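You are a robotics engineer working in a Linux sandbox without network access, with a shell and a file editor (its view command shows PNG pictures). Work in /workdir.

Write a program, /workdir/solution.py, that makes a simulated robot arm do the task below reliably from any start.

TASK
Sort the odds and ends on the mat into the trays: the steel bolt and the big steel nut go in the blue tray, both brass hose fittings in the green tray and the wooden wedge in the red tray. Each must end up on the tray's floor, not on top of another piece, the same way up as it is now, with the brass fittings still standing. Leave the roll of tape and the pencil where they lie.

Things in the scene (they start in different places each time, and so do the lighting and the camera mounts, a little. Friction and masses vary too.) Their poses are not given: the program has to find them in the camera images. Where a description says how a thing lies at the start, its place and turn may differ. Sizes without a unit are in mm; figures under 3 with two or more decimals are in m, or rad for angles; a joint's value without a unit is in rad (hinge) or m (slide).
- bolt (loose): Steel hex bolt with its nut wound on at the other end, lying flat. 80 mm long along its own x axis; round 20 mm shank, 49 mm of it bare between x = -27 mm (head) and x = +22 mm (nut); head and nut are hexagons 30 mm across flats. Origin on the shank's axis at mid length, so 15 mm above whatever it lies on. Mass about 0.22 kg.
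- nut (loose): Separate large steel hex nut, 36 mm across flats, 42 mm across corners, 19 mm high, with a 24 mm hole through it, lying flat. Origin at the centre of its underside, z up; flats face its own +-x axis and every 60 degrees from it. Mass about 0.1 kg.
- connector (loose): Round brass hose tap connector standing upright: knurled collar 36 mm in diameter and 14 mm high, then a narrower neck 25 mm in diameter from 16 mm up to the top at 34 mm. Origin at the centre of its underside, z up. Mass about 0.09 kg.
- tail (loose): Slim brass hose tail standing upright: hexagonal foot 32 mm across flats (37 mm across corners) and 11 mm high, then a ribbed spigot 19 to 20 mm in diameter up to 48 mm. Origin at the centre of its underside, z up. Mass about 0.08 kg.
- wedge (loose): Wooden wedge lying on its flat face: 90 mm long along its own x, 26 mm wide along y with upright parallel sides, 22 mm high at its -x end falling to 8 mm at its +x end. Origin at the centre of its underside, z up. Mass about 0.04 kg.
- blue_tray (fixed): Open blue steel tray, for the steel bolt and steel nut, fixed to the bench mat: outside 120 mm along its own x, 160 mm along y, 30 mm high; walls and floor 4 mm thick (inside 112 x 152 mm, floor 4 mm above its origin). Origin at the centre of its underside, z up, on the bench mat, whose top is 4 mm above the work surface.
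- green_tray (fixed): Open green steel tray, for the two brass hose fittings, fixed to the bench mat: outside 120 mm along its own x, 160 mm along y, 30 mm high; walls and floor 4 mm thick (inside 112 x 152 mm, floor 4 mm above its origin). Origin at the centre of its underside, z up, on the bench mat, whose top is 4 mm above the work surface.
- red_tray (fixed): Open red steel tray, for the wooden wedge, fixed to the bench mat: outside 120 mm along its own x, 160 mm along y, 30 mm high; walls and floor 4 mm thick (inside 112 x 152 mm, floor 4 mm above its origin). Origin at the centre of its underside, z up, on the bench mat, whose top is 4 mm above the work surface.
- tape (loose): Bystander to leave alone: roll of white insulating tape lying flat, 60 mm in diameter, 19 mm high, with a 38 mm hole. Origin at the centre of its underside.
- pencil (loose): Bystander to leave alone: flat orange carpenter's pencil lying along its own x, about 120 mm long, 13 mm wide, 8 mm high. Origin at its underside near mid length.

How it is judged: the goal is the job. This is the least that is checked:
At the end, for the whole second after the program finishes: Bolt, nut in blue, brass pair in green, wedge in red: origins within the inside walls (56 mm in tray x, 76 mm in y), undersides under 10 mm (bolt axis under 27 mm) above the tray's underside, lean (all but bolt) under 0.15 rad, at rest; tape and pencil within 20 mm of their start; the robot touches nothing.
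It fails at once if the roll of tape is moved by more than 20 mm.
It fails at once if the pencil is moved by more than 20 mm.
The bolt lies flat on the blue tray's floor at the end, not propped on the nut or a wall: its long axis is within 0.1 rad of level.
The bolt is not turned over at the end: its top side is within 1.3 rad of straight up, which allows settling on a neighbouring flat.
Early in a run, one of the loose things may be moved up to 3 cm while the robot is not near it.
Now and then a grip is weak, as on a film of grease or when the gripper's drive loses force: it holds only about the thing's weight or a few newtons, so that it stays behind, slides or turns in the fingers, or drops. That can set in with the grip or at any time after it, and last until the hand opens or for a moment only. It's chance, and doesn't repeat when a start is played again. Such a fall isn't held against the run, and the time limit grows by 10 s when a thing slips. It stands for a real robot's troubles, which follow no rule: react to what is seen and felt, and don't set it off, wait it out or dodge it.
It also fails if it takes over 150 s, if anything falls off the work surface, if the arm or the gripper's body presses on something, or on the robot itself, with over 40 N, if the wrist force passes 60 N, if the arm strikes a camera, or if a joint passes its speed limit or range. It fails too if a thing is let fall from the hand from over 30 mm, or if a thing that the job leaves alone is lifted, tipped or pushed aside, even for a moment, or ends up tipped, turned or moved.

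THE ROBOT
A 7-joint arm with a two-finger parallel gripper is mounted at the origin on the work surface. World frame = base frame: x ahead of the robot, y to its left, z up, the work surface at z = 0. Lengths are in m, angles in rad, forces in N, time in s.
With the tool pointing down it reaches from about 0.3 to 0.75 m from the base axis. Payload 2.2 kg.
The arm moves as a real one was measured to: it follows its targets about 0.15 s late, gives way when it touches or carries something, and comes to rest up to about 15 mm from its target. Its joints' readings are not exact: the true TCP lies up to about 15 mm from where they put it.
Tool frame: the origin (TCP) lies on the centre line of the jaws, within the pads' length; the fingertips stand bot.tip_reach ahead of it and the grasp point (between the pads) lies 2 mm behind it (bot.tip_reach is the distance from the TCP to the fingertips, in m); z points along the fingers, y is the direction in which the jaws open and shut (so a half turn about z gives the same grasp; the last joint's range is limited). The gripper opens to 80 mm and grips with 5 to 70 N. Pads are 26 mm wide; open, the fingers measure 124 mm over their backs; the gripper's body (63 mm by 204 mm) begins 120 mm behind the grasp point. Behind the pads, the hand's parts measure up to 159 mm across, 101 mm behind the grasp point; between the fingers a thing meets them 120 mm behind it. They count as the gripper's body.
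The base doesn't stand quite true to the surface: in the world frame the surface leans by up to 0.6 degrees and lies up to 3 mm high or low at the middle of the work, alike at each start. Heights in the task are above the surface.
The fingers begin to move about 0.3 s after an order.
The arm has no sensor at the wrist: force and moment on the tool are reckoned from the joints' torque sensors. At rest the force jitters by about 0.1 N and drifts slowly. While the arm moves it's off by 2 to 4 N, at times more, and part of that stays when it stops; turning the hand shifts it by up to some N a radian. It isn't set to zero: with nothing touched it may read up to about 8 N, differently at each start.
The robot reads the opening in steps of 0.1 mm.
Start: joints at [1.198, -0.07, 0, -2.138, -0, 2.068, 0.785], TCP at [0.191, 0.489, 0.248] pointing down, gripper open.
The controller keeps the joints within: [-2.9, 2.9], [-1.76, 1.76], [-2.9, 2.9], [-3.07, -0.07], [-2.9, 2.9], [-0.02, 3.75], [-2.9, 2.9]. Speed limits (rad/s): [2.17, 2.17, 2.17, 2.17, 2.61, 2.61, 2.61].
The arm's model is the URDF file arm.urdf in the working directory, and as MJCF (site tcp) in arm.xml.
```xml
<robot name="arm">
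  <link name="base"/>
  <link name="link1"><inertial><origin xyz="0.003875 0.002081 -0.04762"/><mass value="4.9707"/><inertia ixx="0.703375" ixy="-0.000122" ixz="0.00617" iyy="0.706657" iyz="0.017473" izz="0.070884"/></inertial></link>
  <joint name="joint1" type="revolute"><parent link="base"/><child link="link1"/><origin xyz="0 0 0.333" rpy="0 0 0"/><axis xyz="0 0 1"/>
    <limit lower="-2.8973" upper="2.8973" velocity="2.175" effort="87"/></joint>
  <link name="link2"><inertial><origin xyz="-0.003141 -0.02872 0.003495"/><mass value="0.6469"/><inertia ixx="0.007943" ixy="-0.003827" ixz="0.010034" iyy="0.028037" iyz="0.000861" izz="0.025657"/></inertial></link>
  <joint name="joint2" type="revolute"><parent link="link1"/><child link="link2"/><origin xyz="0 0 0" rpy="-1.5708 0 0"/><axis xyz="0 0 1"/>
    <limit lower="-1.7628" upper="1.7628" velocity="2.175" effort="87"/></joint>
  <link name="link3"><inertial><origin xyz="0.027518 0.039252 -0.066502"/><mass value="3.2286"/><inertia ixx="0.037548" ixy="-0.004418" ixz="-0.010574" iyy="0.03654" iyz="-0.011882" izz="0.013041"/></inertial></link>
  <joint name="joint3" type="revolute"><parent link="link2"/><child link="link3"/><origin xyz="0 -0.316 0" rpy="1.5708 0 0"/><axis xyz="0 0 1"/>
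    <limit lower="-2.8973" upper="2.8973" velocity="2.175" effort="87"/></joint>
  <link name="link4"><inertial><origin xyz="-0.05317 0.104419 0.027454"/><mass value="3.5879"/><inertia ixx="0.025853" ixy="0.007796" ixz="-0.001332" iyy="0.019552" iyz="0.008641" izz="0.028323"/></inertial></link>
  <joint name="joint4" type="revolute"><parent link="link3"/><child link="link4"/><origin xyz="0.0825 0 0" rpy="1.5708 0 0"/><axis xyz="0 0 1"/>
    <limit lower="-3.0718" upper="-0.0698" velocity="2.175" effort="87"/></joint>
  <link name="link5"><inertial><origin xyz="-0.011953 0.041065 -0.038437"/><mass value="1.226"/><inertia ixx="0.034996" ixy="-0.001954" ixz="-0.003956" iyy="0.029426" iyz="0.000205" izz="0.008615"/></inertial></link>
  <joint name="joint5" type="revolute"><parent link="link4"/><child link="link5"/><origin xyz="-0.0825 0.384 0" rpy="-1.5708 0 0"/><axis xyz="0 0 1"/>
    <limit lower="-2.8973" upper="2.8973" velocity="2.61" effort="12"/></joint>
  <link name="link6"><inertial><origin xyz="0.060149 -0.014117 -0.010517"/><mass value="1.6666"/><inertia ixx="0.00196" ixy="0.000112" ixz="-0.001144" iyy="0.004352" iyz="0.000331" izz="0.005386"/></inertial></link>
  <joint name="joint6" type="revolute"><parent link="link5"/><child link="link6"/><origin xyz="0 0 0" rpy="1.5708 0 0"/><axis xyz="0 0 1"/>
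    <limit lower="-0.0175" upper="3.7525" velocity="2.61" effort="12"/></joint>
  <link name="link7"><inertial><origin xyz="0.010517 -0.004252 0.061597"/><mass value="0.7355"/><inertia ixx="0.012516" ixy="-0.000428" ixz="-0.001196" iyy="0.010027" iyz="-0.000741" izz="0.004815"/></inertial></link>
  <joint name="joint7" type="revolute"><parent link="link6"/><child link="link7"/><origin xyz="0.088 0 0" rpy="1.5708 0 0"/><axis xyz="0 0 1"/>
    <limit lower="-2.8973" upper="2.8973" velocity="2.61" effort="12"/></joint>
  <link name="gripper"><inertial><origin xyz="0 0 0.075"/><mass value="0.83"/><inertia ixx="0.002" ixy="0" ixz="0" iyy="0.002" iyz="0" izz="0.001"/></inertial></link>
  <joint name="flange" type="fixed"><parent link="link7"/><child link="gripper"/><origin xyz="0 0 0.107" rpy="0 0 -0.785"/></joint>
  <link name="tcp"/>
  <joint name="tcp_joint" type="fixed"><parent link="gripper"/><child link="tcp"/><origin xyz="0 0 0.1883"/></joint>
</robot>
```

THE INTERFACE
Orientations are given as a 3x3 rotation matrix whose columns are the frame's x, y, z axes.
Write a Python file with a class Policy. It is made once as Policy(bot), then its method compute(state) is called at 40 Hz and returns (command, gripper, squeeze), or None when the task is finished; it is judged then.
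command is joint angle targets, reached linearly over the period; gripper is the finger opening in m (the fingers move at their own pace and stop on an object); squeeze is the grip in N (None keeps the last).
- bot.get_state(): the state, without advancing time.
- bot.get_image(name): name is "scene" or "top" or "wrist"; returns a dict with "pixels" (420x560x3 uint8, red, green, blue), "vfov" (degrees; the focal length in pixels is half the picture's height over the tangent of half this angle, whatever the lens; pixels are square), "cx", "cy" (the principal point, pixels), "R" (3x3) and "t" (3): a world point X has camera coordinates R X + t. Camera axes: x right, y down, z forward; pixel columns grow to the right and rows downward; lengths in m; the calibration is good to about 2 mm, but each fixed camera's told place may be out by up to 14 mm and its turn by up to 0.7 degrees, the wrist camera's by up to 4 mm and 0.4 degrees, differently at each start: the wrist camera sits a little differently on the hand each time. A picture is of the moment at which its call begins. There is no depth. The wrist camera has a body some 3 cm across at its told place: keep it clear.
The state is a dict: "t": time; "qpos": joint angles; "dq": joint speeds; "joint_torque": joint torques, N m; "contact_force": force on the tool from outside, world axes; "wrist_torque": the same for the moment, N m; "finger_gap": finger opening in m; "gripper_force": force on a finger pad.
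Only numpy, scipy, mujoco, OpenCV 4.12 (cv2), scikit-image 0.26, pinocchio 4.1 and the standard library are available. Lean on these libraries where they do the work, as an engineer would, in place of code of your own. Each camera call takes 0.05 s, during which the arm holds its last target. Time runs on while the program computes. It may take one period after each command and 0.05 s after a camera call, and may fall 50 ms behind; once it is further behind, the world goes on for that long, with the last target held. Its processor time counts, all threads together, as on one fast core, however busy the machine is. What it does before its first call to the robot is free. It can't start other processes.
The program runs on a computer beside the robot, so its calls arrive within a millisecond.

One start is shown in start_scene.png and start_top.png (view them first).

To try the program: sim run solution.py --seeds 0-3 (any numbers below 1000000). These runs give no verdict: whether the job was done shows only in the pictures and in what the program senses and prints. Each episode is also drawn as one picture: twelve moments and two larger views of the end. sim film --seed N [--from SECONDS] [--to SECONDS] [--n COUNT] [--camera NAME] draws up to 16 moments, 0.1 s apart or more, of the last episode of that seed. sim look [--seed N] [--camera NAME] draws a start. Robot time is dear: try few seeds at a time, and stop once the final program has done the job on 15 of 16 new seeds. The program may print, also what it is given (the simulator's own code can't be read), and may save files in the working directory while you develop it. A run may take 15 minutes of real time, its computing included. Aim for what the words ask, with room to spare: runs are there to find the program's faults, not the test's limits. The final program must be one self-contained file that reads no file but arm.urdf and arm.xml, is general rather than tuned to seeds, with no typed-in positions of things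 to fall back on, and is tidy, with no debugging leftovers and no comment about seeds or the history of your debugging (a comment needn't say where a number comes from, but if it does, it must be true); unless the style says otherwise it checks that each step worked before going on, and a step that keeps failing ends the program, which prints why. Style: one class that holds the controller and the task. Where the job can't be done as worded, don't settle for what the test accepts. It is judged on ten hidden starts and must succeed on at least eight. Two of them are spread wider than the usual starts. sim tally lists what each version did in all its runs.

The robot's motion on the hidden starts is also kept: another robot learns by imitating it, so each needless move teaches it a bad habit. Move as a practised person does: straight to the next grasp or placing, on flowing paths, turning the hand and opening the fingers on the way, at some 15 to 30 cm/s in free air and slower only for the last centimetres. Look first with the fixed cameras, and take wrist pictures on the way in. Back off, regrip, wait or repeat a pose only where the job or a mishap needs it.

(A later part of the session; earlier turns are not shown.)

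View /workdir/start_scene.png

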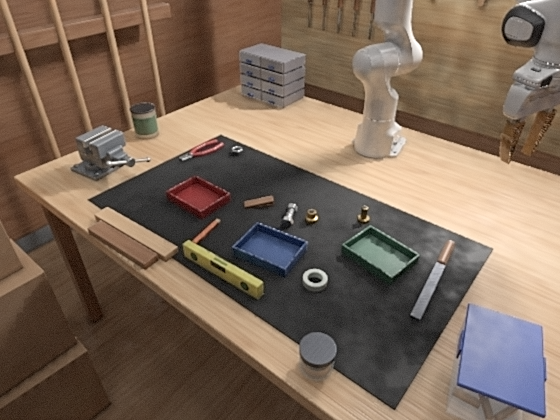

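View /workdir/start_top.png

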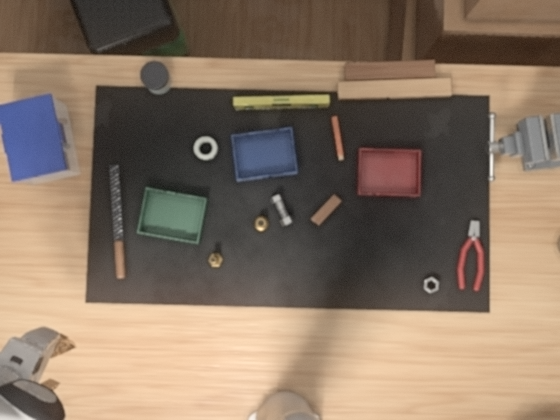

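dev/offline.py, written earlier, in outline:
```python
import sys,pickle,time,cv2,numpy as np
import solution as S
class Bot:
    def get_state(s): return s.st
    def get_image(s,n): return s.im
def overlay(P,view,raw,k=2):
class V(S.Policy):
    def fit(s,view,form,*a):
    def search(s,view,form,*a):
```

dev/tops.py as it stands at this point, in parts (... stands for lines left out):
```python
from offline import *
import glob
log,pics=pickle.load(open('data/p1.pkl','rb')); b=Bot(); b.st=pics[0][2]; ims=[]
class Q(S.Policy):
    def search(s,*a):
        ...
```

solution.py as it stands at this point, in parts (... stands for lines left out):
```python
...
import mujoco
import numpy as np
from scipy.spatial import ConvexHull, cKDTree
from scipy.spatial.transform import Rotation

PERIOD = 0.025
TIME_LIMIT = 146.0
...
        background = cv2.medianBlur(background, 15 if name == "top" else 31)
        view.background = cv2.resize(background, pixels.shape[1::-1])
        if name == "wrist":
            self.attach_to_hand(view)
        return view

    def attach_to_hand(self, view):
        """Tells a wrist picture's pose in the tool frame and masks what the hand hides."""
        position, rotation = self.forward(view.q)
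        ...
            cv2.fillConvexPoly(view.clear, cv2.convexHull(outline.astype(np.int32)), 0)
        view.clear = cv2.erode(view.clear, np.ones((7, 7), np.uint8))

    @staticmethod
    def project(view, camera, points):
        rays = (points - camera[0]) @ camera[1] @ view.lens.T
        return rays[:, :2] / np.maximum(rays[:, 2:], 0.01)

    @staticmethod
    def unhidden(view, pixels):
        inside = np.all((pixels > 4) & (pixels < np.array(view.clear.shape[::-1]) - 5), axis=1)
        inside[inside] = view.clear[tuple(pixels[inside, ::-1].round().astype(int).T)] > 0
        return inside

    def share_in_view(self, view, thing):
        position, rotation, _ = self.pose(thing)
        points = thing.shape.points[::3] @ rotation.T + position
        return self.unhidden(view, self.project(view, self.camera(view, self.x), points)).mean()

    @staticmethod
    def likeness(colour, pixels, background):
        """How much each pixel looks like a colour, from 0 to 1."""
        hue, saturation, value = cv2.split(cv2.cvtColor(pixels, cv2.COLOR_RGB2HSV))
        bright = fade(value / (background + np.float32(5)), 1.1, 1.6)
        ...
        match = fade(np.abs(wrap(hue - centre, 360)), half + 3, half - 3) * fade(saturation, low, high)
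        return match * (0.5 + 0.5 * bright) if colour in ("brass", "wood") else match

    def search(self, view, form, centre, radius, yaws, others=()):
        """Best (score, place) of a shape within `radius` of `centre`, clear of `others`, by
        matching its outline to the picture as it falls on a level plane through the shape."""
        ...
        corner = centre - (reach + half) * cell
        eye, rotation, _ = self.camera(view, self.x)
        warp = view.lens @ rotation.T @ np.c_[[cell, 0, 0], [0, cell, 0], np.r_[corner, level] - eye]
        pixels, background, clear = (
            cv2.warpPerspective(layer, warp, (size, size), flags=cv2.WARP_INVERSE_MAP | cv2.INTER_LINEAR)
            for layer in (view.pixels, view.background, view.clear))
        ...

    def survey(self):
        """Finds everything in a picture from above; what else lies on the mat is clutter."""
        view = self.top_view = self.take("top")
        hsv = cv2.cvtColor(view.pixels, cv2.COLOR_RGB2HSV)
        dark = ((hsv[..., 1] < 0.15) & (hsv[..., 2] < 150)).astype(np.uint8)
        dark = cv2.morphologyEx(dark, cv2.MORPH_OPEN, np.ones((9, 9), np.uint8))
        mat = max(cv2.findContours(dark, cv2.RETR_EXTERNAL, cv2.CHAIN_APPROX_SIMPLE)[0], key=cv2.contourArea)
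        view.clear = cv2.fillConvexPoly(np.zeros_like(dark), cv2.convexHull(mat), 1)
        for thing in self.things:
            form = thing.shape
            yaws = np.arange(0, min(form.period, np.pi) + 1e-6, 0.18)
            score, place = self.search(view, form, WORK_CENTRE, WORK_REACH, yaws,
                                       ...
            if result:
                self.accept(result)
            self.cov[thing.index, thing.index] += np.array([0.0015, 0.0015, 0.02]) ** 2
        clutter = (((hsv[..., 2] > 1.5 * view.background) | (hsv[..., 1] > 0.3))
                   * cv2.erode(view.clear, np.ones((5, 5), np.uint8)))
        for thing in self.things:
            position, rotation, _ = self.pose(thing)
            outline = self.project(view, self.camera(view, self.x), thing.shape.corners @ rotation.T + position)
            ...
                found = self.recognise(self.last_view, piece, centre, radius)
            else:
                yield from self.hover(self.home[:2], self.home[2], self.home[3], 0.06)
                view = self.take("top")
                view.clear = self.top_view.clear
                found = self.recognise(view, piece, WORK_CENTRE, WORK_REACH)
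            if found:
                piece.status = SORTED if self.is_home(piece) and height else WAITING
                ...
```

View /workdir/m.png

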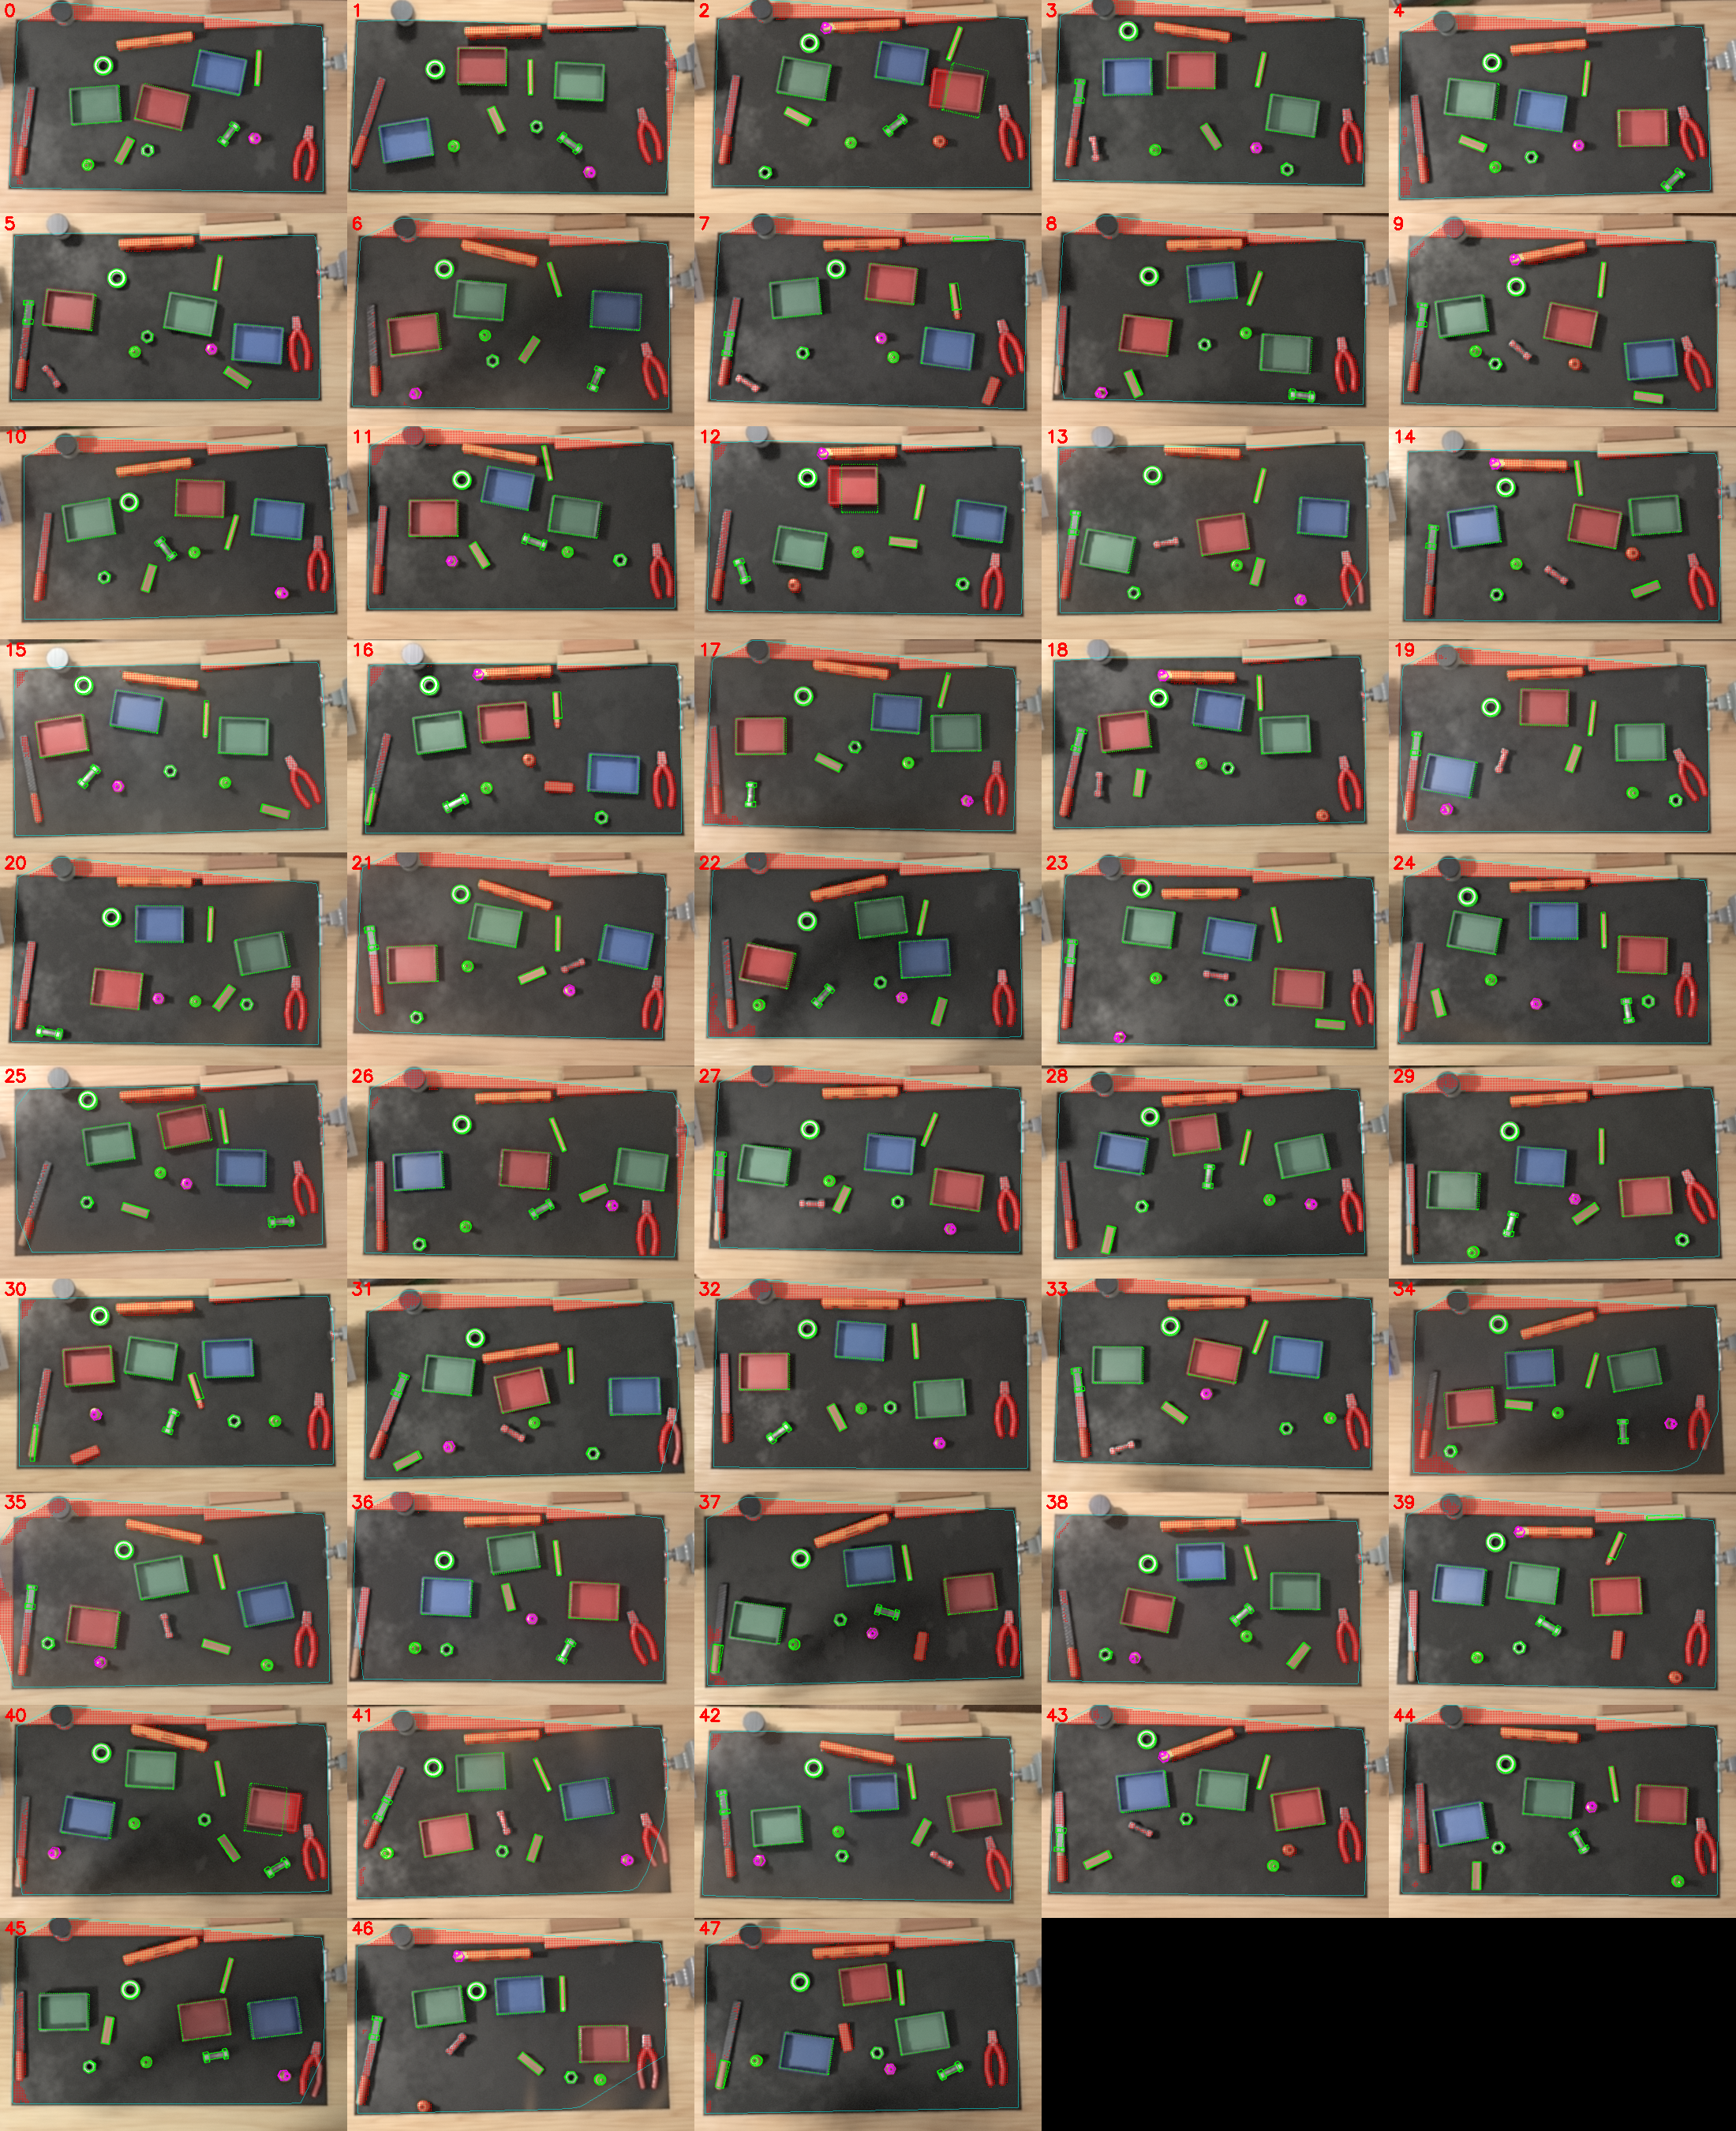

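```bash
cd /workdir; cat > dev/ed.py <<'E'
s=open('/workdir/solution.py').read()
def between(a,b,new):
    global s
    i=s.index(a); j=s.index(b,i) if b else len(s); s=s[:i]+new+s[j:]
def rep(a,b):
    global s
    assert a in s,a
    s=s.replace(a,b)
def save(): open('/workdir/solution.py','w').write(s)
E
cat > dev/e1.py <<'E'
from ed import *
between("        pixels, background, clear = (","        def draw(",'''        pixels, background, clear, weight = (
            cv2.warpPerspective(layer, warp, (size, size), flags=cv2.WARP_INVERSE_MAP | cv2.INTER_LINEAR)
            for layer in (view.pixels, view.background, view.clear, self.size_agreement(view, form)))
        cue = self.likeness(form.colour, pixels, background)
        if form.kind in self.trays and cue.max() > 0.9:     # colour bleeds well beyond a tray's edge
            chroma = np.ptp(pixels, axis=2)
            cue *= fade(chroma / np.percentile(chroma[(cue > 0.9) & (clear > 0)], 75), 0.3, 0.7)
        cue = np.where(clear, cue * weight, 0.2).astype(np.float32)

''')
rep("    def search(self",'''    def size_agreement(self, view, form):
        """Weight of each pixel, low on patches of a top picture whose size isn't the shape's."""
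        if view.name != "top" or form.kind in self.trays:
            return np.ones(view.clear.shape, np.float32)
        misfit = (view.patch_sizes - np.sort(np.ptp(form.corners[:, :2], axis=0)) - 0.003) / (0.012, 0.018)
        return (0.45 + 0.55 * np.exp(-0.5 * np.sum(misfit ** 2, axis=1))).astype(np.float32)[view.patches]

    def search(self''')
rep("            self.attach_to_hand(view)\n","            self.attach_to_hand(view)\n        else:\n            self.find_patches(view)\n")
rep("    def attach_to_hand(",'''    @staticmethod
    def find_patches(view):
        """Masks a top picture to the mat, and labels and measures the patches that stand out on it."""
        _, saturation, value = cv2.split(cv2.cvtColor(view.pixels, cv2.COLOR_RGB2HSV))
        dark = ((saturation < 0.15) & (value < 150) | (value < 100)).astype(np.uint8)
        dark = cv2.morphologyEx(dark, cv2.MORPH_OPEN, np.ones((9, 9), np.uint8))
        mat = max(cv2.findContours(dark, cv2.RETR_EXTERNAL, cv2.CHAIN_APPROX_SIMPLE)[0], key=cv2.contourArea)
        view.clear = cv2.fillConvexPoly(np.zeros_like(dark), cv2.convexHull(mat), 1)
        view.standing_out = ((value > 1.35 * view.background + 5) | (saturation > 0.45)) * view.clear
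        patches = cv2.morphologyEx(view.standing_out, cv2.MORPH_CLOSE, np.ones((3, 3), np.uint8))
        _, view.patches = cv2.connectedComponents(patches)
        sizes = [sorted(cv2.minAreaRect(region.coords.astype(np.float32))[1]) for region in regionprops(view.patches)]
        view.patch_sizes = np.array([(0, 0)] + sizes) * view.position[2] / view.lens[0, 0]

    def attach_to_hand(''')
rep("from scipy.spatial.transform import Rotation\n","from skimage.measure import regionprops\n")
between("        hsv = cv2.cvtColor(view.pixels, cv2.COLOR_RGB2HSV)\n        dark","        for thing in self.things:\n            form","")
between("        clutter = (((hsv","        for thing in self.things:\n            position","        clutter = view.standing_out * cv2.erode(view.clear, np.ones((7, 7), np.uint8))\n")
rep("                view.clear = self.top_view.clear\n","")
rep("""                view = self.take("top")
                found = self.recognise(view, piece""","""                found = self.recognise(self.take("top"), piece""")
save()
E
python dev/e1.py; python dev/tops.py 0 48; cp m.png m2.png; python - <<'E'
import sys; sys.path.insert(0,'dev')
from offline import *
log,pics=pickle.load(open('data/p1.pkl','rb'))
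b=Bot(); _,_,b.st,b.im=pics[0]; P=V(b); P.survey(); ims=[]
for tag,n,b.st,b.im in pics[3:7]:
    print('\n',tag,end=''); list(P.wrist_look([])); ims.append(overlay(P,P.view,b.im['pixels'],3)[:600])
cv2.imwrite('m.png',np.vstack(ims))
E
```

View /workdir/m2.png

View /workdir/m.png

```text
 take 9ms
   search blue 0.91 55ms   fit blue 0.59/0 2ms
   search green 0.85 52ms   fit green 0.67/0 2ms
   search red 0.89 53ms   fit red 0.51/0 2ms
   search wedge 0.71 46ms   fit wedge 0.65/0 2ms
   search tape 0.74 8ms   fit tape 0.48/0 3ms
   search pencil 0.53 30ms   fit pencil 0.56/0 2ms
   search nut 0.68 13ms   fit nut 0.66/0 2ms
   search bolt 0.54 45ms   fit bolt 0.38/0 3ms
   search connector 0.74 10ms   fit connector 0.63/0 3ms
   search tail 0.75 15ms   fit tail 0.52/0 3ms
 tail take 2ms   fit finger 0.73/2 2ms   fit finger 0.47/2 1ms   fit green 0.27/3 3ms   fit green 0.16/0 4ms   fit red 0.30/3 3ms   fit red 0.05/3 3ms
 tail take 2ms   fit finger 0.59/0 2ms   fit finger 0.48/2 1ms   fit green 0.19/1 3ms   fit green 0.20/1 3ms
 wedge take 2ms   fit finger 0.36/0 2ms   fit finger 0.73/1 2ms   fit green 0.65/4 4ms   fit red 0.33/6 2ms   fit red 0.44/7 3ms
 wedge take 2ms   fit finger 0.23/0 2ms   fit finger 0.77/1 2ms   fit green 0.56/3 2ms   fit red 0.12/0 2ms   fit red 0.16/3 3ms
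Traceback (most recent call last):
  File "/workdir/dev/tops.py", line 9, in <module>
    b.im=dict(pics[0][3],pixels=cv2.imread(f'looks/t{i}.png')[:,:,::-1].copy()); P=Q(b); P.sc=[]; P.survey(); A.append(P.sc)
                                                                                                  ~~~~~~~~^^
  File "/workdir/solution.py", line 801, in survey
    raise Failure(f"can't find the {form.kind}")
solution.Failure: can't find the pencil
```

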